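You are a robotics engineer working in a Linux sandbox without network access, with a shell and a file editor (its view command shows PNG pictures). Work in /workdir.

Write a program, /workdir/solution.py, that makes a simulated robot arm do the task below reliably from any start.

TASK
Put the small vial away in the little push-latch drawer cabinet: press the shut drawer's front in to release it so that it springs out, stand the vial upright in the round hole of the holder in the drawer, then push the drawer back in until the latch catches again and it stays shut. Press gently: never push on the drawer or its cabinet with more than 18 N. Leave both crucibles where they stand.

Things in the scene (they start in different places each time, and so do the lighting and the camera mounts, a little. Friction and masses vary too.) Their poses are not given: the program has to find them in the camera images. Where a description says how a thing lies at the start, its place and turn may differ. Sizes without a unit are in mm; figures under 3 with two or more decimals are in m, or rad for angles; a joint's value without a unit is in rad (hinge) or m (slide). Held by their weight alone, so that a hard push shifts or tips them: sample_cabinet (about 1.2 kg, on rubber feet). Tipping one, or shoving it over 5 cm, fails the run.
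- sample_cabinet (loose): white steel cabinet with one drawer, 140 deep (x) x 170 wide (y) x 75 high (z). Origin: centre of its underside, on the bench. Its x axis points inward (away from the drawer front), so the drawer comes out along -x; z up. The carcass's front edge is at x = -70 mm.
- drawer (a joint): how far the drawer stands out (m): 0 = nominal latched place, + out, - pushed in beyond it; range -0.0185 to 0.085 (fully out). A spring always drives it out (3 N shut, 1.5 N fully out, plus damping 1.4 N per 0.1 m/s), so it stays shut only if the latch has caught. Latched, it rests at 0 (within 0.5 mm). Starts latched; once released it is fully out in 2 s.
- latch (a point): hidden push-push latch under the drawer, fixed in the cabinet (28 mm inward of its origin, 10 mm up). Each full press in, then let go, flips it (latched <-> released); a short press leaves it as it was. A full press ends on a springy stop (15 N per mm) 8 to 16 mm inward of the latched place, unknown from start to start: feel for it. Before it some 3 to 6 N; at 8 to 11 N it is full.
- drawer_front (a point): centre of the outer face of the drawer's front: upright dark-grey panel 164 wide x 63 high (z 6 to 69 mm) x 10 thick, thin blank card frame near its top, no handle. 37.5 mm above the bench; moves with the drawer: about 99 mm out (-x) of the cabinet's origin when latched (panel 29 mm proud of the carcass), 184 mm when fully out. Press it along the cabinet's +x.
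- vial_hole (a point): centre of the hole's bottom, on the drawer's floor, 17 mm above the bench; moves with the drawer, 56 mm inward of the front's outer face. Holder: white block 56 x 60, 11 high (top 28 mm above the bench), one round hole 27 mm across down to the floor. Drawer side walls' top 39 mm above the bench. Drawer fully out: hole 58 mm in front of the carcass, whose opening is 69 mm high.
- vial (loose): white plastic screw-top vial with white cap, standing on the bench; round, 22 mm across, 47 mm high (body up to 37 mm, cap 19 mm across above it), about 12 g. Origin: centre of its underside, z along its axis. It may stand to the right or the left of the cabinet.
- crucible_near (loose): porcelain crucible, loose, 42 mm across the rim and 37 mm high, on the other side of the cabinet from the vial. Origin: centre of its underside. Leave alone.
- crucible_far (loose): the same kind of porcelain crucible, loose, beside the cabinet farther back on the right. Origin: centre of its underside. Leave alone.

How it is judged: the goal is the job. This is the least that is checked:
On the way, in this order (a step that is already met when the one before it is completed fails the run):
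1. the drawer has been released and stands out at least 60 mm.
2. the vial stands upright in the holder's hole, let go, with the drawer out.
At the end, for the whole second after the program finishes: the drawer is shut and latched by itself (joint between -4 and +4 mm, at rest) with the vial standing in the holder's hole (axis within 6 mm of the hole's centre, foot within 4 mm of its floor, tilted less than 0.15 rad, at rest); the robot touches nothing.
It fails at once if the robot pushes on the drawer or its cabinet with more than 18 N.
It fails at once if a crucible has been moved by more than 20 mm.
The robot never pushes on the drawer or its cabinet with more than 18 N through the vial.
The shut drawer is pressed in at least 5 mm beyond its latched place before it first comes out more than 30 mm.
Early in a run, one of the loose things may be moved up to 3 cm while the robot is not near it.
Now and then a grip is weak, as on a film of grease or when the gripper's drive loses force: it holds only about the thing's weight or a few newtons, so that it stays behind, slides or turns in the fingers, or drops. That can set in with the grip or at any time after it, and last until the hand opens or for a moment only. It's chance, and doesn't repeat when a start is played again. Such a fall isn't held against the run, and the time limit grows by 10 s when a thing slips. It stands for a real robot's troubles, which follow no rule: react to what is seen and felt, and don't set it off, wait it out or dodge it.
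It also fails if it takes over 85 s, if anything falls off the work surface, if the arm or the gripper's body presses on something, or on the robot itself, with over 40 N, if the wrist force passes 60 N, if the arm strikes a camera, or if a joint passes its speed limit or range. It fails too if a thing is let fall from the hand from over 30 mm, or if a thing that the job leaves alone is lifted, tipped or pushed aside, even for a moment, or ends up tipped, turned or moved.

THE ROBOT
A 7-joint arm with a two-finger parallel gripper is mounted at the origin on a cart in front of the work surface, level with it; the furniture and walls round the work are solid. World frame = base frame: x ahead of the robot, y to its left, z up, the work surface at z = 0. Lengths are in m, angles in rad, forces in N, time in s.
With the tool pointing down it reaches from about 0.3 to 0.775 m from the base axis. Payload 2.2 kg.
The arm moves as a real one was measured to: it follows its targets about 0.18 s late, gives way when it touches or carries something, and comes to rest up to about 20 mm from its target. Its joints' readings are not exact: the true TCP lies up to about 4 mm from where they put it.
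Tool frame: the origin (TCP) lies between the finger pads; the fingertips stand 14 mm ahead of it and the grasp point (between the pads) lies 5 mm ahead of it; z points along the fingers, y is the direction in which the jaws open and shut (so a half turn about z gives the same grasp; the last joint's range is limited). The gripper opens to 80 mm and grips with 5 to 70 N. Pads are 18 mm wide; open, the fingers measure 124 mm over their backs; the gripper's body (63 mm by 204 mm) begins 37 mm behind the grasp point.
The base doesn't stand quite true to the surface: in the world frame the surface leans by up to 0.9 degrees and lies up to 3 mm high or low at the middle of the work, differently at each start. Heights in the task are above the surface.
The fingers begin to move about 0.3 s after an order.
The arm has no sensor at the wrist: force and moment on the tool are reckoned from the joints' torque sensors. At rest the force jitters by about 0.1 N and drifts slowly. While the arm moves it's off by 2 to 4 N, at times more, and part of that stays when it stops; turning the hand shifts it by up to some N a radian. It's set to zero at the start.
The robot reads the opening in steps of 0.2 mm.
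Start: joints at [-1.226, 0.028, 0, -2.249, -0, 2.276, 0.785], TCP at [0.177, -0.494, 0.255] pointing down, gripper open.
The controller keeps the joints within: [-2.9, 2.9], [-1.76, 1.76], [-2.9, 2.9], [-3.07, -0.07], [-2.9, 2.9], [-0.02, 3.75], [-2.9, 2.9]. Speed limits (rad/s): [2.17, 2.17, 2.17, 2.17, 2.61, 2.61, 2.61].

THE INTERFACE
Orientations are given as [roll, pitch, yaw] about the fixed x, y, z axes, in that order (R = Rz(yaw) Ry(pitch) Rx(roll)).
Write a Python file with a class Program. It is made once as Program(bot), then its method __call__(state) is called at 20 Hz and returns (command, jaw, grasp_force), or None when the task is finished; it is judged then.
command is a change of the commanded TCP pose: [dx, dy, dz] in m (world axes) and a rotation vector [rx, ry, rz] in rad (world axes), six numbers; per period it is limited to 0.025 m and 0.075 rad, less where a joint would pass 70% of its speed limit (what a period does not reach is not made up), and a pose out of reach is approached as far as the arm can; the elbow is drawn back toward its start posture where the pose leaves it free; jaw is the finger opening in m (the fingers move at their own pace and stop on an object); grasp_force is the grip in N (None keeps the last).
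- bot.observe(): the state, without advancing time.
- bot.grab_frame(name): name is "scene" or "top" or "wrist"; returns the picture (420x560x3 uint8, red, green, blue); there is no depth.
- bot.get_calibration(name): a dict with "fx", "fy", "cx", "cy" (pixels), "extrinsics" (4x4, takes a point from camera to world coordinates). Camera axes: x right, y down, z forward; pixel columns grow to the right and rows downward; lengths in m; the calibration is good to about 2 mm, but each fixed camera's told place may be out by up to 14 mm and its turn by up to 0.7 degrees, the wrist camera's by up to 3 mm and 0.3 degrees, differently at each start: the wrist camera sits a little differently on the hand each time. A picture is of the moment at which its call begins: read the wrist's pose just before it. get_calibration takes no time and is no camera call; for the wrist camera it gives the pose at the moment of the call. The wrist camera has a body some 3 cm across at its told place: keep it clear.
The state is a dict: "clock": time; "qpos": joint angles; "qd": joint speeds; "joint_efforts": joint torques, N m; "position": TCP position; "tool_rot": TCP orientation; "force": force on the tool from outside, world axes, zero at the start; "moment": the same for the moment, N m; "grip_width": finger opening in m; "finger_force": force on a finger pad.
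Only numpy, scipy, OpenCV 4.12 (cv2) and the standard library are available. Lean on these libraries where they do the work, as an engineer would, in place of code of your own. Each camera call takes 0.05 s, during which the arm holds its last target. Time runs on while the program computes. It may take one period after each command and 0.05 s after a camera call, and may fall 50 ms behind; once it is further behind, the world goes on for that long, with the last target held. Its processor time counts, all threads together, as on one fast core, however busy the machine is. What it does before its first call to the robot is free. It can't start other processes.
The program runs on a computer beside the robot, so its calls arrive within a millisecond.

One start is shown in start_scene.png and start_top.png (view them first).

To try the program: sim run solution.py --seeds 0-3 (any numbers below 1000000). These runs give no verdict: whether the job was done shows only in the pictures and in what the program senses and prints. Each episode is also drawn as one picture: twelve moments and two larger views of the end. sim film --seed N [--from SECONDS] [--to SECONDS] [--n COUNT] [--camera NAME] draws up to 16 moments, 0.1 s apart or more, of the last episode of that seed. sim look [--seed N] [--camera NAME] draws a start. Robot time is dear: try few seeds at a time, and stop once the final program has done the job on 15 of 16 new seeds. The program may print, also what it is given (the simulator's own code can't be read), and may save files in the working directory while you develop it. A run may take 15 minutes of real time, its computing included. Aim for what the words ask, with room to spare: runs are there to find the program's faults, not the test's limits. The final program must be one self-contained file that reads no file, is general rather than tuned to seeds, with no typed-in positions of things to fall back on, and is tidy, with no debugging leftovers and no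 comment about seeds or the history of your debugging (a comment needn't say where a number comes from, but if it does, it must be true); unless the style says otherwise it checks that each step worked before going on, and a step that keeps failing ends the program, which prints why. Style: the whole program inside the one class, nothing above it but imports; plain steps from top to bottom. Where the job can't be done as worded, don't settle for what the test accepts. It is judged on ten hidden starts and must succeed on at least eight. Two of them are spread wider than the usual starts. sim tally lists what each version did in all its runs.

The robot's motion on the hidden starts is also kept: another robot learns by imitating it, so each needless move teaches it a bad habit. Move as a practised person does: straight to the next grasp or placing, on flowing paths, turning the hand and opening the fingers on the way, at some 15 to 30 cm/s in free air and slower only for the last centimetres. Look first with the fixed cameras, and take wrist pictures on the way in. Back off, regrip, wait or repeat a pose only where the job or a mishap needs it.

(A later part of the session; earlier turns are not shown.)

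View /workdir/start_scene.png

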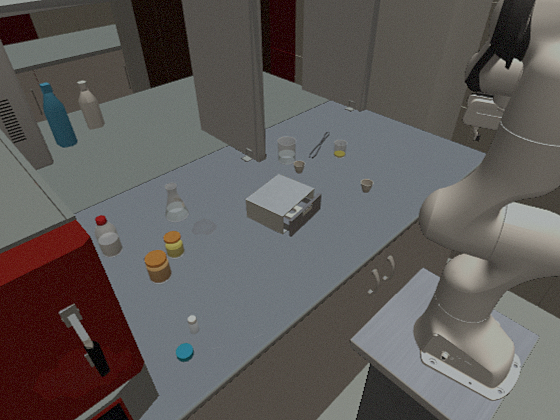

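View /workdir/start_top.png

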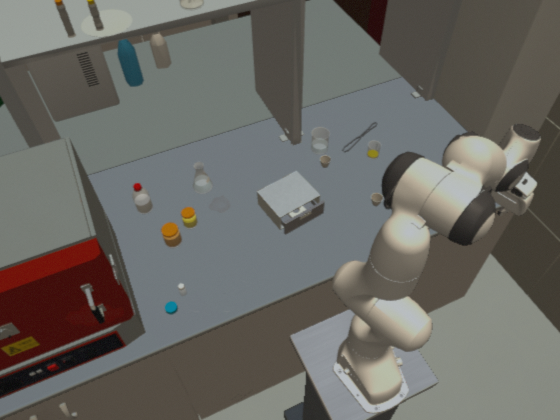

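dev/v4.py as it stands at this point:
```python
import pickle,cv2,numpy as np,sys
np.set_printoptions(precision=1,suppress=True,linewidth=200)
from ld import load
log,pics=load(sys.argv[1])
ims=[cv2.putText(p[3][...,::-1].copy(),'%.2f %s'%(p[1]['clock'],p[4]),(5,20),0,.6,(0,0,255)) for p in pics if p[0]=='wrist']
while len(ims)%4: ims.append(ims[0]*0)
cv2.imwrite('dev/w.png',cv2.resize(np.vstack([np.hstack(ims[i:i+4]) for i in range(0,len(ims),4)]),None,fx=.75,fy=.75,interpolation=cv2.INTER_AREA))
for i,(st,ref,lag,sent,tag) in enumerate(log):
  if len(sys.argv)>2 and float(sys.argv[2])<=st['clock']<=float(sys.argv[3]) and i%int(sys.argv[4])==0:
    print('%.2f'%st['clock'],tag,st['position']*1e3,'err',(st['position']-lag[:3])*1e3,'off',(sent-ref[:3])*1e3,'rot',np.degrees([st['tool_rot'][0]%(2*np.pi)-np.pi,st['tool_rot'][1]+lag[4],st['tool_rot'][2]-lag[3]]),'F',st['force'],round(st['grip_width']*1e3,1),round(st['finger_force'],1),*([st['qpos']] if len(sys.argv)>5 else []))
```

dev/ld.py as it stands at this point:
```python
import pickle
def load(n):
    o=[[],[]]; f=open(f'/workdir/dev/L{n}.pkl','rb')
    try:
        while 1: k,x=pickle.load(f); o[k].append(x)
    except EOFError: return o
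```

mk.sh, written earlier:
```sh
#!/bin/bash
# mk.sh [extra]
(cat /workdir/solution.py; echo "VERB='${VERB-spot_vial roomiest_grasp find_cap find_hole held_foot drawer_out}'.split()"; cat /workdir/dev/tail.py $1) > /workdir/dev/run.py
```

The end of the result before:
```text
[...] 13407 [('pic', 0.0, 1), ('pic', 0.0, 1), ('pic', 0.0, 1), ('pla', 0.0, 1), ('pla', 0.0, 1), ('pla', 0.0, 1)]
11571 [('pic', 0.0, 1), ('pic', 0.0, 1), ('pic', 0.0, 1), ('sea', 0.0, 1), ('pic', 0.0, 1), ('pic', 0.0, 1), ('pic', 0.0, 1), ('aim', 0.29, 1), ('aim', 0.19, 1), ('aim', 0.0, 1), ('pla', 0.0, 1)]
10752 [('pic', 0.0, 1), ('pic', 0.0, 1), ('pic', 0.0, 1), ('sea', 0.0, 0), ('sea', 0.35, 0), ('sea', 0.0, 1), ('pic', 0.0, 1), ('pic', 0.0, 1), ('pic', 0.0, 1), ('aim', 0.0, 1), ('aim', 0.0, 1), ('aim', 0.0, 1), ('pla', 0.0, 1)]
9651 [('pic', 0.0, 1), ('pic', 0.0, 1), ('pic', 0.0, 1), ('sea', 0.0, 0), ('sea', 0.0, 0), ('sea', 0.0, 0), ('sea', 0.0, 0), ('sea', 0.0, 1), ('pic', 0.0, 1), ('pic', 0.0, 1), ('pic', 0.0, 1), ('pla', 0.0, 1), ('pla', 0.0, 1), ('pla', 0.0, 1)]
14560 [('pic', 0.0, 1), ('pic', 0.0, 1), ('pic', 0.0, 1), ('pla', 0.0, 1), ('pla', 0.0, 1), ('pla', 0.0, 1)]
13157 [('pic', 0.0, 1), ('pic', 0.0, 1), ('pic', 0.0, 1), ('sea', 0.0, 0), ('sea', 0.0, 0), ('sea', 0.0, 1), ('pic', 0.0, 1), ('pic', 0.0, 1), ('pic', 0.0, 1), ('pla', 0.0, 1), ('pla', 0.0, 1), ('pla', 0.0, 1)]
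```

```bash
cd /workdir; awk 'length>120{print NR": "length}' solution.py; sim run solution.py --seeds 111,112,200-203 | grep -v drawn
```

```text
seed 111: ran (23.72 s, 0.07 s of it while the program computed)
  peaks (forces smoothed over 0.04 s; joint_speed as a share of its limit): {'wrist_N': 11.57, 'joint_speed': 0.39}
  printed:
    Done: the vial is in the holder and the drawer is latched.
seed 112: ran (31.31 s, 0.06 s of it while the program computed)
  peaks (forces smoothed over 0.04 s; joint_speed as a share of its limit): {'wrist_N': 12.87, 'joint_speed': 0.4}
  printed:
    The vial slipped out of the fingers.
    The vial slipped out of the fingers.
    The vial did not go into the hole.
    Done: the vial is in the holder and the drawer is latched.
seed 200: ran (22.92 s, 0.07 s of it while the program computed)
  peaks (forces smoothed over 0.04 s; joint_speed as a share of its limit): {'wrist_N': 11.34, 'joint_speed': 0.35}
  printed:
    Done: the vial is in the holder and the drawer is latched.
seed 201: ran (22.43 s, 0.08 s of it while the program computed)
  peaks (forces smoothed over 0.04 s; joint_speed as a share of its limit): {'wrist_N': 11.53, 'joint_speed': 0.36}
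  printed:
    Done: the vial is in the holder and the drawer is latched.
seed 202: ran (32.62 s, 0.07 s of it while the program computed)
  peaks (forces smoothed over 0.04 s; joint_speed as a share of its limit): {'wrist_N': 41.17, 'joint_speed': 0.71}
  printed:
    The latch did not catch.
    The latch did not catch.
    The latch did not catch.
    Stopped: the drawer does not stay shut
seed 203: ran (21.0 s, 0.05 s of it while the program computed)
  peaks (forces smoothed over 0.04 s; joint_speed as a share of its limit): {'wrist_N': 13.07, 'joint_speed': 0.44}
  printed:
    Done: the vial is in the holder and the drawer is latched.
6 run
```

```bash
cd /workdir; cp pics/$(ls -t pics | grep 'film_.*_202' | head -1) dev/b.png; VERB="spot_vial find_cabinet aim drawer_out" dev/mk.sh; sim run dev/run.py --seeds 202
```

View /workdir/dev/b.png

```text
seed 202: ran (32.66 s, 0.06 s of it while the program computed)
  peaks (forces smoothed over 0.04 s; joint_speed as a share of its limit): {'wrist_N': 41.06, 'joint_speed': 0.71}
  printed:
    log 12616
    0.00 find_cabinet [ 0.5311  0.0123 -0.      0.1143]
    0.00 find_cabinet [ 0.5517 -0.0016  0.      0.1053]
    0.00 spot_vial [array([0.5575, 0.3575, 0.    ])]
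    2.36 find_cabinet [ 0.5096  0.0154 -0.0016  0.0893]
    2.91 find_cabinet [ 0.5084  0.017  -0.0021  0.0896]
    6.81 find_cabinet [ 0.5081  0.0153 -0.0021  0.0881]
    6.81 drawer_out 0.017999999999999988
    12.41 find_cabinet [ 0.5072  0.018  -0.0021  0.0908]
    12.41 aim [0.3786 0.0047 0.0521 0.0881 0.24  ]
    12.81 find_cabinet [ 0.5083  0.0173 -0.0024  0.0897]
    12.81 aim [0.38   0.0042 0.0525 0.0881 0.24  ]
    13.51 find_cabinet [ 0.5094  0.0162 -0.0019  0.0885]
    13.51 aim [0.3812 0.0031 0.0527 0.0881 0.24  ]
    21.86 find_cabinet [ 0.5009  0.0162 -0.0018  0.0899]
    21.86 drawer_out -0.007000000000000006
    The latch did not catch.
    27.06 find_cabinet [ 0.5083  0.0165 -0.0018  0.0898]
    27.06 drawer_out 0.013999999999999999
    The latch did not catch.
    30.21 find_cabinet [ 0.5019  0.0168 -0.0018  0.0903]
    30.21 drawer_out -0.007000000000000006
    The latch did not catch.
    Stopped: the drawer does not stay shut
seed 202 drawn, picture: /workdir/pics/film_81_202.png
1 run
```

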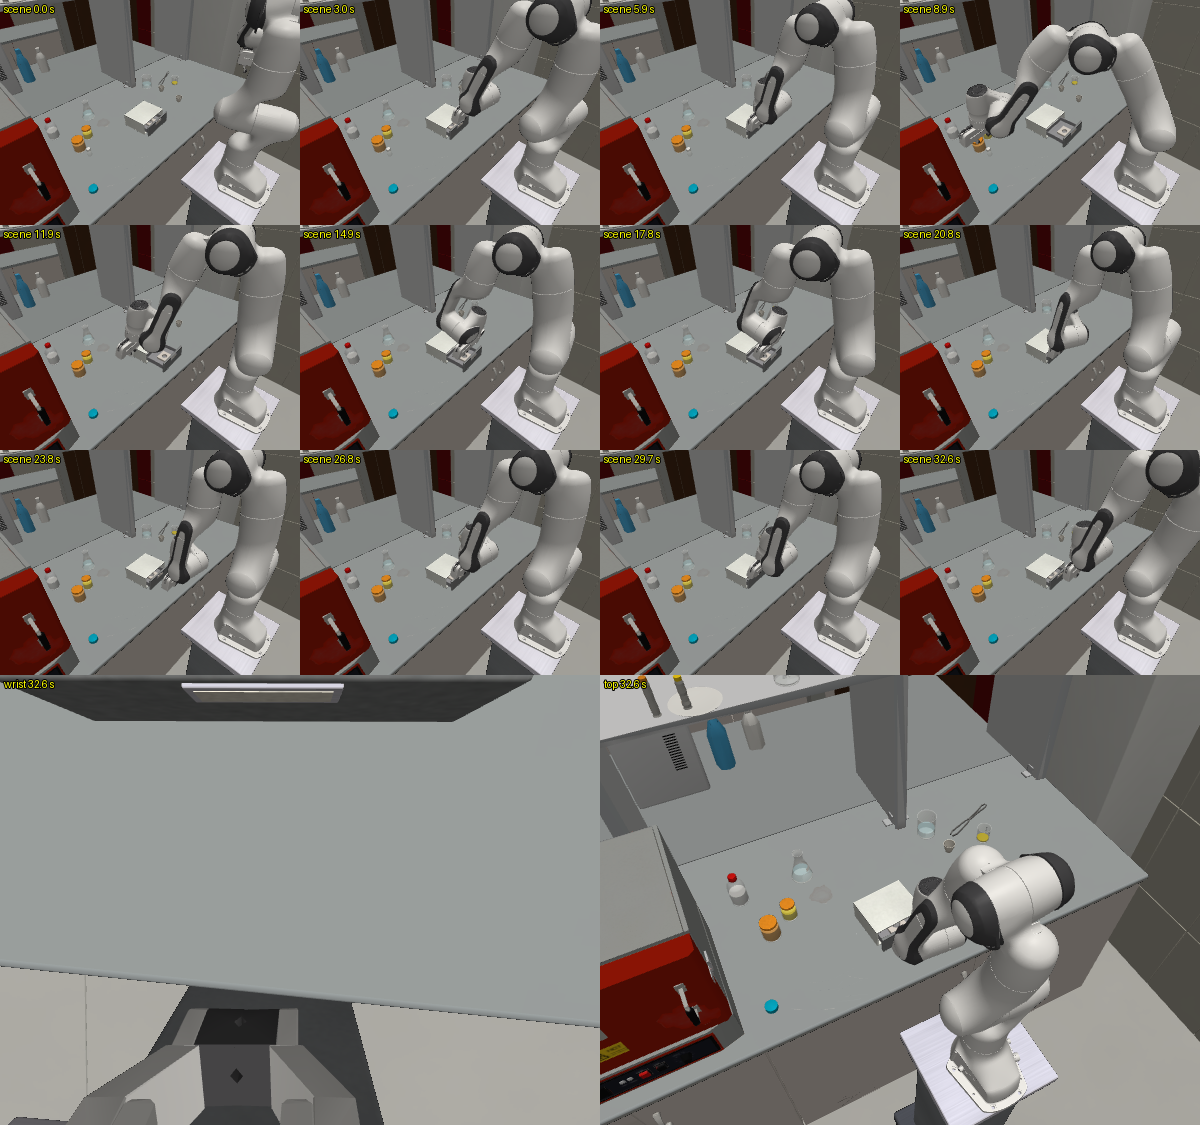

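```bash
cd /workdir; python3 dev/v4.py 12616 14.8 22 2; cat > dev/q.py <<'E'
import sys,numpy as np
np.set_printoptions(precision=2,suppress=True,linewidth=200)
sys.path.insert(0,'dev');from ld import load
log,pics=load(sys.argv[1])
for l in log[::int(sys.argv[2])]: print('%.2f'%l[0]['clock'],l[4][:24].ljust(24),l[0]['qpos'],l[1],'%.1f'%np.linalg.norm(l[0]['force']))
E
python3 dev/q.py 12616 10
```

View /workdir/dev/w.png

```text
14.81 place/insert [381.3   4.   59.7] err [0.1 0.9 6.3] off [  5.6   2.7 -26.1] rot [-0.3  0.3  0.1] F [-4.  -2.5 -0.5] 21.1 20.0
14.91 place/insert [381.6   3.4  59.3] err [0.4 0.3 6.3] off [  5.4   2.7 -26. ] rot [-0.2  0.2 -0. ] F [-4.2 -2.5 -0.4] 21.1 20.0
15.01 place/insert [382.2   2.7  59.2] err [ 0.9 -0.4  6.4] off [  5.1   2.8 -26. ] rot [-0.1  0.1  0. ] F [-3.9 -2.1 -1.1] 21.1 20.0
15.11 place/insert [382.7   2.3  59.2] err [ 1.5 -0.8  6.5] off [  4.7   3.  -25.9] rot [-0.1  0.   0.1] F [-4.1 -1.7 -1. ] 21.1 20.0
15.21 place/insert [383.3   2.2  59.3] err [ 2.1 -1.   6.6] off [  4.1   3.3 -25.9] rot [-0.2 -0.1  0.2] F [-3.9 -1.7 -1. ] 21.1 20.0
15.31 place/insert [383.7   2.2  59.4] err [ 2.5 -0.9  6.7] off [  3.4   3.5 -25.9] rot [-0.2 -0.1  0.4] F [-5.  -1.8 -0.6] 21.1 20.0
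15.41 place/insert [383.8   2.1  59.2] err [ 2.6 -1.   6.5] off [  2.7   3.8 -25.8] rot [-0.3 -0.2  0.5] F [-5.4 -2.  -0.5] 21.1 20.0
15.51 place/insert [383.8   2.   58.8] err [ 2.6 -1.1  6.1] off [  2.    4.1 -25.8] rot [-0.4 -0.1  0.6] F [-5.5 -1.8 -0.9] 21.1 20.0
15.61 place/insert [383.8   2.   58.5] err [ 2.5 -1.1  5.8] off [  1.3   4.4 -25.8] rot [-0.4 -0.1  0.8] F [-5.1 -2.1 -1.2] 21.1 20.0
15.71 place/insert [383.7   1.9  58.4] err [ 2.4 -1.2  5.7] off [  0.7   4.7 -25.8] rot [-0.4 -0.1  0.9] F [-5. -2. -1.] 21.1 20.0
15.81 place/insert [383.6   1.9  58.3] err [ 2.3 -1.2  5.6] off [  0.1   5.  -25.7] rot [-0.3 -0.1  0.8] F [-4.7 -1.9 -1.1] 21.1 20.0
15.91 place/insert [383.5   2.   58.3] err [ 2.2 -1.1  5.6] off [ -0.5   5.3 -25.7] rot [-0.3 -0.2  0.6] F [-4.4 -1.6 -1.3] 21.1 20.0
16.01 place/insert [383.3   2.4  58.3] err [ 2.1 -0.7  5.6] off [ -1.1   5.5 -25.7] rot [-0.2 -0.2  0.4] F [-4.  -1.6 -1.1] 21.1 20.0
16.11 place/insert [383.1   2.5  58.4] err [ 1.9 -0.6  5.7] off [ -1.5   5.6 -25.7] rot [-0.2 -0.2  0.2] F [-3.8 -1.6 -1. ] 21.1 20.0
16.21 place/insert [382.9   2.8  58.4] err [ 1.6 -0.3  5.7] off [ -1.9   5.7 -25.7] rot [-0.1 -0.2  0. ] F [-3.7 -1.7 -0.6] 21.1 20.0
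16.31 place/insert [382.6   3.1  58.3] err [1.3 0.  5.6] off [ -2.3   5.6 -25.7] rot [-0.1 -0.2 -0.1] F [-3.7 -1.2 -0.7] 21.1 20.0
16.41 place/insert [382.3   3.4  58.2] err [1.  0.3 5.5] off [ -2.5   5.5 -25.6] rot [-0.  -0.1 -0.2] F [-3.2 -1.3 -0.8] 21.1 20.0
16.51 place/insert [382.1   3.5  58.2] err [0.8 0.4 5.5] off [ -2.7   5.4 -25.6] rot [-0.  -0.1 -0.2] F [-2.9 -1.4 -0.6] 21.1 20.0
16.61 place/insert [381.9   3.5  58.2] err [0.7 0.4 5.5] off [ -2.9   5.3 -25.6] rot [ 0.  -0.1 -0.3] F [-3.1 -1.2 -0.5] 21.1 20.0
16.71 place/insert [381.7   3.5  58.2] err [0.5 0.4 5.5] off [ -3.    5.2 -25.6] rot [ 0.  -0.1 -0.3] F [-2.9 -1.  -0.4] 21.1 20.0
16.81 place/insert [381.5   3.6  58.2] err [0.3 0.5 5.5] off [ -3.1   5.1 -25.6] rot [ 0.1 -0.1 -0.3] F [-3.1 -1.  -0.3] 21.1 20.0
16.91 place/insert [381.4   3.7  58.2] err [0.1 0.5 5.5] off [ -3.1   4.9 -25.6] rot [ 0.1 -0.1 -0.3] F [-3.  -0.8 -0.3] 21.1 20.0
17.01 place/insert [381.3   3.7  58.2] err [0.1 0.5 5.5] off [ -3.1   4.8 -25.6] rot [ 0.1 -0.1 -0.3] F [-3.1 -0.8 -0.1] 21.1 20.0
17.11 place/insert [381.4   3.6  58.2] err [0.1 0.5 5.5] off [ -3.1   4.6 -25.6] rot [ 0.1 -0.1 -0.2] F [-3.  -0.8 -0.1] 21.1 20.0
17.21 place/release/wait [381.4   3.5  58.2] err [0.1 0.4 5.5] off [ -3.2   4.5 -25.6] rot [ 0.  -0.1 -0.1] F [-3.  -0.9 -0.2] 21.1 20.0
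17.31 place/release/wait [381.3   3.4  58.2] err [0.1 0.3 5.5] off [ -3.2   4.5 -25.6] rot [ 0.  -0.1 -0.1] F [-2.8 -1.  -0.1] 21.1 20.0
17.41 place/release/wait [381.3   3.2  58.2] err [0.1 0.1 5.5] off [ -3.2   4.5 -25.6] rot [ 0. -0. -0.] F [-2.8 -1.1 -0.2] 21.1 20.0
17.51 place/release/wait [381.2   3.1  58.2] err [0.  0.  5.5] off [ -3.2   4.5 -25.5] rot [ 0. -0. -0.] F [-2.8 -1.2 -0.1] 21.1 20.0
17.61 place/move [381.3   3.1  58.2] err [ 0.  -0.   5.6] off [-11.4   5.2 -19.3] rot [-0. -0. -0.] F [-2.8 -1.1  0. ] 27.2 0.0
17.71 place/move [381.2   3.   58.3] err [ 0.  -0.1  5.4] off [-18.2   6.  -12.2] rot [-0. -0. -0.] F [-2.6 -0.9 -0. ] 36.8 0.0
17.81 place/move [379.   2.  59.] err [-2.2 -1.1  3.5] off [-20.9   6.5  -8.5] rot [ 0.   0.5 -0.1] F [-2.   0.  -1.8] 44.5 0.0
17.96 place/move [375.4   2.3  69.7] err [-5.8 -0.8 -1.3] off [-13.    4.8 -17.4] rot [ 0.7  1.1 -0.6] F [-3.8  0.4 -1.3] 45.9 0.0
18.06 shut_drawer/move [375.5   2.8  80. ] err [-5.8 -0.3 -4.1] off [-11.5   4.3 -18.6] rot [ 0.9  0.8 -0.2] F [-4.3  0.7 -2.9] 46.1 0.0
18.16 shut_drawer/move [379.3   1.5  89.6] err [-1.8 -1.6 -8.3] off [-11.9   4.9 -18.9] rot [0.5 0.5 0.5] F [-3.8  0.  -1.8] 46.1 0.0
18.26 shut_drawer/move [381.8  -0.   96.8] err [  2.8  -3.  -14.8] off [-12.8   6.7 -19.7] rot [0.2 0.1 0.9] F [-3.6 -0.9 -2.2] 46.1 0.0
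18.36 shut_drawer/move [381.   -1.3 100.9] err [  9.4  -3.8 -20.3] off [-13.6   6.7 -19.5] rot [ 0.  -0.7  1. ] F [-3.  -0.7 -2.5] 46.1 0.0
18.46 shut_drawer/move [377.5  -1.6 102.6] err [ 19.6  -3.1 -22.3] off [-16.    7.2 -16. ] rot [-0.2 -2.2  1.1] F [-2.  -1.  -1.5] 39.7 0.0
18.56 shut_drawer/press/move [371.6  -0.9 102.1] err [ 32.2  -1.1 -20.7] off [-20.9   7.4 -11.4] rot [-0.3 -4.3  1.2] F [-0.9  0.2 -0.7] 30.2 0.0
18.66 shut_drawer/press/move [361.9  -1.5  99.7] err [ 42.7  -0.3 -18.2] off [-29.3   8.1  -7.2] rot [-0.2 -5.9  1.1] F [-0.6 -1.5 -2.1] 20.4 0.0
18.76 shut_drawer/press/move [346.3  -3.1  96.2] err [ 44.1  -0.8 -15.2] off [-27.8   8.7  -4.6] rot [ 0.3 -6.   0.6] F [-1.6 -1.4 -1.1] 10.4 0.0
18.86 shut_drawer/press/move [330.4  -5.9  93. ] err [38.7 -2.9 -8.8] off [-17.1   2.4 -13.8] rot [ 0.8 -5.6 -0.5] F [-3.  -1.7 -1. ] 1.8 0.0
18.96 shut_drawer/press/move [321.6  -6.   88.9] err [33.1 -2.7  0.6] off [-22.2   8.3  -2.8] rot [ 1.1 -5.2 -1.8] F [-2.2 -1.1 -0.6] 0.5 0.0
19.06 shut_drawer/press/move [319.3  -4.8  83.7] err [29.8 -1.6 10.6] off [-19.5   9.7  -6.4] rot [ 1.4 -4.8 -2.2] F [-1.9 -1.   0.3] 0.5 0.0
19.16 shut_drawer/press/move [320.6  -2.8  78.9] err [28.6  0.2 19.3] off [-19.   10.4 -12.9] rot [ 1.3 -5.2 -2.6] F [-7.3 -4.5 16. ] 0.5 8.4
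19.26 shut_drawer/press/move [324.8  -0.5  75.3] err [28.8  2.1 23.8] off [-19.   10.5 -20.6] rot [ 0.9 -5.5 -2.3] F [-5.2 -3.2  1.5] 0.5 1.2
19.36 shut_drawer/press/move [327.6   2.5  67.4] err [25.5  4.7 18.5] off [-19.1   9.4 -25.5] rot [ 0.6 -4.6 -1.6] F [-5.1 -2.8  2.8] 0.5 1.3
19.46 shut_drawer/press/move [332.5   3.9  58.8] err [23.5  5.4 10.3] off [-17.9   7.8 -26.8] rot [ 0.4 -3.8 -0.8] F [-6.7 -0.8  3. ] 0.5 1.5
19.56 shut_drawer/press/move [339.4   4.   51.4] err [22.7  4.8  3. ] off [-17.6   5.1 -28.8] rot [ 0.1 -3.3 -0.2] F [-7.9 -1.1  1.5] 0.5 1.8
19.66 shut_drawer/press/move [349.7   3.7  47.1] err [23.   3.7 -1.2] off [-17.8   4.3 -28.2] rot [-0.3 -3.4  0.5] F [-8.3  0.5  2.2] 0.5 2.0
19.76 shut_drawer/press/move [360.5   3.6  44.4] err [22.2  2.6 -3.8] off [-17.8   3.8 -27.2] rot [-0.6 -3.5  0.9] F [-8.8  0.3  3.3] 0.5 2.1
19.86 shut_drawer/press/move [371.5   4.2  43.2] err [21.1  2.1 -5.1] off [-17.6   3.4 -26.1] rot [-0.6 -3.4  0.9] F [-9.2 -0.   3.4] 0.5 2.2
19.96 shut_drawer/press/move [382.5   5.4  43.1] err [20.2  2.2 -5.1] off [-18.9   2.6 -23.2] rot [-0.5 -3.2  1.2] F [-8.4  1.2  1.7] 0.5 2.3
20.06 shut_drawer/press [393.    6.5  43. ] err [19.1  2.3 -5.2] off [-20.    1.4 -20.4] rot [-0.5 -3.   1.8] F [-9.8  1.  -0.9] 0.5 2.3
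20.16 shut_drawer/press [401.4   7.2  43. ] err [18.3  2.1 -5.2] off [-20.6   1.4 -20.2] rot [-0.4 -2.7  2.1] F [-8.   1.4 -1.5] 0.5 2.1
20.26 shut_drawer/press [406.4   7.7  43. ] err [17.8  2.2 -5.2] off [-20.6   1.4 -20.4] rot [-0.3 -2.6  2. ] F [-7.6  0.4 -3.3] 0.5 2.0
20.36 shut_drawer/press [408.7   8.   42.9] err [17.3  2.2 -5.1] off [-20.6   1.4 -20.2] rot [-0.2 -2.7  1.9] F [-9.3  0.3 -2.1] 0.5 2.5
20.46 shut_drawer/press [409.7   8.1  42.9] err [16.7  2.2 -4.6] off [-20.6   1.4 -20.2] rot [-0.2 -2.8  1.8] F [-9.4  0.4 -2. ] 0.5 2.3
20.56 shut_drawer/press [410.9   8.3  42.9] err [16.3  2.3 -4.1] off [-20.7   1.4 -20.1] rot [-0.2 -2.8  1.8] F [-9.6  1.1 -1.7] 0.5 2.5
20.66 shut_drawer/press [412.2   8.4  42.9] err [16.1  2.4 -3.7] off [-20.7   1.4 -20.1] rot [-0.2 -2.9  1.9] F [-10.    1.6  -1.2] 0.5 2.5
20.76 shut_drawer/press [413.4   8.5  42.8] err [15.9  2.4 -3.4] off [-20.8   1.3 -19.8] rot [-0.2 -2.9  1.9] F [-12.    1.8   0.4] 0.5 3.5
20.86 shut_drawer/press [413.8   8.6  42.8] err [14.8  2.3 -3.2] off [-21.    1.3 -19.5] rot [-0.2 -2.9  1.8] F [-14.    1.8   2. ] 0.5 4.4
20.96 shut_drawer/press [414.1   8.7  42.7] err [13.6  2.  -3.1] off [-21.1   1.3 -19.3] rot [-0.2 -2.9  1.8] F [-15.2   1.5   3.4] 0.5 5.0
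21.06 shut_drawer/let_go/move [414.4   8.7  42.7] err [12.6  1.7 -3.4] off [-23.3   1.3 -17.4] rot [-0.2 -2.9  1.7] F [-16.3   1.3   4.9] 0.5 5.6
21.16 shut_drawer/let_go/move [414.6   8.8  42.6] err [11.9  1.5 -4. ] off [-27.6   1.2 -14. ] rot [-0.2 -2.8  1.7] F [-17.5   1.2   6.5] 0.5 6.1
21.26 shut_drawer/let_go/move [414.1   8.8  42.7] err [13.   1.5 -5.2] off [-34.8   0.3  -6.9] rot [-0.2 -2.8  1.7] F [-12.1   0.6   1.8] 0.5 3.7
21.36 shut_drawer/let_go/move [412.1   8.2  43.2] err [18.2  1.7 -7.1] off [-33.3  -1.   -1.6] rot [-0.2 -2.8  1.8] F [-4.6  1.  -3.3] 0.5 0.9
21.46 shut_drawer/let_go/move [406.8   4.1  47.6] err [23.2 -1.1 -7.7] off [-31.3  -1.1   2.5] rot [-0.4 -2.9  1.3] F [-4.6  0.8 -4.2] 0.5 0.8
21.56 shut_drawer/let_go/move [403.4  -3.8  59.5] err [27.  -8.2 -5.9] off [-31.1   0.8   3.1] rot [-0.9 -3.2  0.7] F [-5.8 -0.9 -4. ] 0.5 0.0
21.66 shut_drawer/let_go/move [404.   -6.4  76.6] err [ 29.1 -10.6  -4.3] off [-30.4   3.3   2.4] rot [-1.  -3.3  0.1] F [-7.7 -2.8 -6.9] 0.5 1.5
21.76 shut_drawer/let_go/move [406.7  -2.1  97.3] err [29.4 -6.5 -2.4] off [-26.5   6.    1.1] rot [-0.6 -3.6 -0.4] F [-3.2 -1.6 -3.7] 0.5 0.0
21.86 shut_drawer/move [409.1   3.1 120.1] err [28.2 -1.6  0.7] off [-24.5   6.6  -2.5] rot [-0.  -4.  -0.7] F [-3.5 -0.9 -2.9] 0.5 0.0
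0.00 open_drawer/move         [-1.23  0.03  0.   -2.25 -0.    2.28  0.79] [ 0.18 -0.49  0.25 -1.22  0.  ] 0.0
0.66 open_drawer/move         [-1.18 -0.07  0.03 -2.42  0.    2.39  0.73] [ 0.23 -0.39  0.24 -0.94  0.06] 3.5
1.16 open_drawer/move         [-0.99 -0.3   0.1  -2.72  0.08  2.53  0.6 ] [ 0.28 -0.27  0.22 -0.61  0.13] 2.1
1.66 open_drawer/move         [-0.72 -0.38  0.17 -2.88  0.2   2.66  0.49] [ 0.34 -0.15  0.2  -0.27  0.2 ] 4.8
2.16 open_drawer/move         [-0.42 -0.35  0.26 -2.93  0.33  2.82  0.4 ] [ 0.39 -0.03  0.18  0.04  0.27] 4.5
2.71 open_drawer/move         [-0.27 -0.17  0.31 -2.85  0.36  2.94  0.37] [0.39 0.   0.13 0.1  0.2 ] 2.6
3.26 open_drawer/press        [-0.28  0.12  0.26 -2.87 -0.06  3.11  0.73] [0.38 0.01 0.05 0.09 0.14] 4.9
3.76 open_drawer/press        [-0.04  0.26  0.03 -2.8  -0.1   3.2   0.77] [0.4  0.01 0.05 0.09 0.14] 4.1
4.26 open_drawer/press        [-0.03  0.27  0.02 -2.77 -0.1   3.17  0.78] [0.41 0.01 0.05 0.09 0.14] 8.7
4.76 open_drawer/press        [-0.02  0.27  0.02 -2.75 -0.09  3.14  0.78] [0.42 0.01 0.05 0.09 0.14] 8.7
5.26 open_drawer/press        [-0.02  0.27  0.02 -2.73 -0.08  3.12  0.78] [0.43 0.01 0.05 0.09 0.14] 9.9
5.76 open_drawer/let_go/move  [-0.02  0.28  0.02 -2.72 -0.07  3.11  0.78] [0.43 0.01 0.06 0.09 0.14] 16.4
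6.26 open_drawer/let_go/move  [-0.02  0.26  0.02 -2.77 -0.07  3.14  0.78] [0.37 0.   0.06 0.09 0.13] 2.7
6.76 open_drawer/let_go/move  [-0.12 -0.04  0.13 -2.85  0.02  2.9   0.69] [0.39 0.01 0.15 0.09 0.04] 2.5
7.31 pick/move                [-0.08 -0.14  0.17 -2.73  0.05  2.65  0.75] [0.43 0.09 0.17 0.09 0.08] 4.5
7.81 pick/move                [ 0.09  0.11  0.24 -2.5  -0.12  2.71  1.13] [0.49 0.22 0.15 0.09 0.15] 6.3
8.31 pick/move                [ 0.33  0.36  0.17 -2.18 -0.28  2.7   1.42] [0.54 0.33 0.14 0.09 0.23] 5.8
8.86 pick/move                [ 0.51  0.54  0.08 -1.93 -0.34  2.66  1.55] [0.55 0.36 0.1  0.09 0.24] 3.7
9.41 pick/move                [ 0.56  0.67  0.   -1.94 -0.35  2.81  1.58] [0.55 0.36 0.04 0.09 0.24] 2.6
9.91 pick/grip/wait           [ 0.6   0.72 -0.03 -1.91 -0.34  2.83  1.59] [0.55 0.36 0.03 0.09 0.24] 3.8
10.46 place/move               [ 0.61  0.73 -0.04 -1.91 -0.31  2.83  1.59] [0.55 0.36 0.04 0.09 0.24] 4.5
10.96 place/move               [ 0.61  0.61 -0.03 -1.94 -0.26  2.75  1.51] [0.54 0.33 0.12 0.09 0.24] 6.0
11.46 place/move               [ 0.53  0.35 -0.05 -2.3  -0.25  2.86  1.4 ] [0.48 0.21 0.12 0.09 0.24] 4.4
11.96 place/move               [ 0.39  0.15 -0.1  -2.64 -0.25  3.01  1.22] [0.42 0.09 0.12 0.09 0.24] 4.5
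12.51 place/insert/move        [ 0.27 -0.03 -0.22 -2.9  -0.03  3.11  0.78] [0.38 0.   0.12 0.09 0.24] 4.5
13.06 place/insert/move        [ 0.43  0.01 -0.26 -2.91  0.65  3.16  0.23] [0.38 0.   0.08 0.09 0.24] 3.1
13.61 place/insert             [ 0.05  0.22  0.2  -2.73  1.27  3.23 -0.35] [0.38 0.   0.07 0.09 0.24] 3.3
14.11 place/insert             [-0.18  0.26  0.43 -2.67  1.56  3.28 -0.66] [0.38 0.   0.06 0.09 0.24] 2.6
14.61 place/insert             [ 0.06  0.29  0.2  -2.61  1.75  3.24 -0.84] [0.38 0.   0.05 0.09 0.24] 4.0
15.11 place/insert             [ 0.25  0.29  0.01 -2.61  1.8   3.19 -0.85] [0.38 0.   0.05 0.09 0.24] 4.5
15.61 place/insert             [ 0.34  0.29 -0.09 -2.61  1.8   3.16 -0.85] [0.38 0.   0.05 0.09 0.24] 5.6
16.11 place/insert             [ 0.4   0.29 -0.15 -2.61  1.8   3.15 -0.83] [0.38 0.   0.05 0.09 0.24] 4.2
16.61 place/insert             [ 0.45  0.29 -0.19 -2.62  1.8   3.13 -0.82] [0.38 0.   0.05 0.09 0.24] 3.3
17.11 place/insert             [ 0.48  0.29 -0.21 -2.62  1.79  3.13 -0.81] [0.38 0.   0.05 0.09 0.24] 3.1
17.61 place/move               [ 0.49  0.29 -0.23 -2.62  1.78  3.12 -0.8 ] [0.38 0.   0.05 0.09 0.24] 3.0
18.16 shut_drawer/move         [ 0.51  0.14 -0.27 -2.77  1.24  3.13 -0.3 ] [0.37 0.   0.12 0.09 0.21] 4.2
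18.66 shut_drawer/press/move   [ 0.44  0.01 -0.37 -2.93  0.32  3.12  0.43] [ 0.29 -0.    0.1   0.09 -0.01] 2.6
19.16 shut_drawer/press/move   [ 0.29  0.02 -0.19 -2.99  0.45  3.09  0.4 ] [ 0.3  -0.    0.05  0.09  0.01] 18.1
19.66 shut_drawer/press/move   [ 0.1   0.22  0.06 -2.86  0.6   3.18  0.24] [0.35 0.   0.05 0.09 0.08] 8.6
20.16 shut_drawer/press        [-0.04  0.32  0.17 -2.75  0.54  3.26  0.23] [0.39 0.01 0.05 0.09 0.14] 8.2
20.66 shut_drawer/press        [-0.05  0.33  0.16 -2.73  0.47  3.26  0.29] [0.4  0.01 0.05 0.09 0.14] 10.2
21.16 shut_drawer/let_go/move  [-0.04  0.33  0.14 -2.72  0.41  3.25  0.35] [0.39 0.01 0.05 0.09 0.14] 18.7
21.66 shut_drawer/let_go/move  [ 0.1   0.18 -0.06 -2.79  0.25  3.14  0.49] [0.38 0.   0.12 0.09 0.07] 10.7
22.21 shut_drawer/move         [ 0.18 -0.12 -0.17 -2.76 -0.02  2.76  0.73] [0.36 0.   0.16 0.09 0.02] 2.6
22.71 shut_drawer/move         [ 0.14 -0.14 -0.16 -2.93 -0.09  2.87  0.75] [ 0.3  -0.    0.12  0.09  0.  ] 2.2
23.21 shut_drawer/press/move   [ 0.12 -0.17 -0.16 -3.04 -0.12  2.94  0.76] [ 0.28 -0.    0.09  0.09 -0.  ] 3.1
23.71 shut_drawer/press/move   [ 0.07  0.13 -0.04 -2.99  0.14  3.2   0.59] [ 0.3  -0.    0.05  0.09  0.01] 3.1
24.21 shut_drawer/press/move   [-0.02  0.22  0.06 -2.89  0.14  3.24  0.59] [0.36 0.   0.05 0.09 0.1 ] 3.9
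24.71 shut_drawer/press        [-0.05  0.3   0.09 -2.79  0.14  3.3   0.59] [0.38 0.01 0.05 0.09 0.14] 6.3
25.21 shut_drawer/press        [-0.05  0.31  0.09 -2.78  0.13  3.3   0.59] [0.39 0.01 0.05 0.09 0.14] 7.1
25.71 shut_drawer/press        [-0.05  0.31  0.09 -2.76  0.11  3.29  0.6 ] [0.4  0.01 0.05 0.09 0.14] 9.2
26.21 shut_drawer/let_go/move  [-0.05  0.31  0.08 -2.76  0.1   3.28  0.61] [0.4  0.01 0.06 0.09 0.14] 15.2
26.71 shut_drawer/let_go/move  [-0.07  0.25  0.09 -2.82  0.08  3.26  0.63] [0.37 0.   0.1  0.09 0.09] 4.6
27.26 shut_drawer/move         [-0.07 -0.13  0.09 -2.78  0.05  2.78  0.66] [0.37 0.   0.16 0.09 0.02] 2.0
27.76 shut_drawer/move         [-0.07 -0.14  0.08 -2.9   0.04  2.85  0.67] [ 0.31 -0.    0.12  0.09  0.01] 2.9
28.26 shut_drawer/press/move   [-0.07 -0.14  0.07 -3.01  0.04  2.94  0.67] [ 0.29 -0.    0.1   0.09 -0.  ] 1.4
28.76 shut_drawer/press/move   [-0.05  0.07  0.03 -2.99 -0.09  3.18  0.75] [ 0.31 -0.    0.05  0.09  0.01] 31.5
29.26 shut_drawer/press/move   [-0.02  0.15  0.01 -2.89 -0.09  3.27  0.77] [0.36 0.   0.05 0.09 0.09] 34.2
29.76 shut_drawer/let_go/move  [-0.01  0.22  0.01 -2.81 -0.09  3.31  0.78] [0.39 0.01 0.08 0.09 0.12] 36.4
30.31 shut_drawer/move         [-0.07 -0.01  0.04 -2.77 -0.03  2.89  0.71] [0.38 0.01 0.16 0.09 0.03] 4.0
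30.81 shut_drawer/move         [-0.04 -0.14  0.05 -2.85  0.03  2.82  0.67] [0.32 0.   0.13 0.09 0.01] 1.3
31.31 shut_drawer/move         [-0.04 -0.16  0.05 -3.02  0.04  2.93  0.66] [ 0.29 -0.    0.11  0.09  0.  ] 3.5
```

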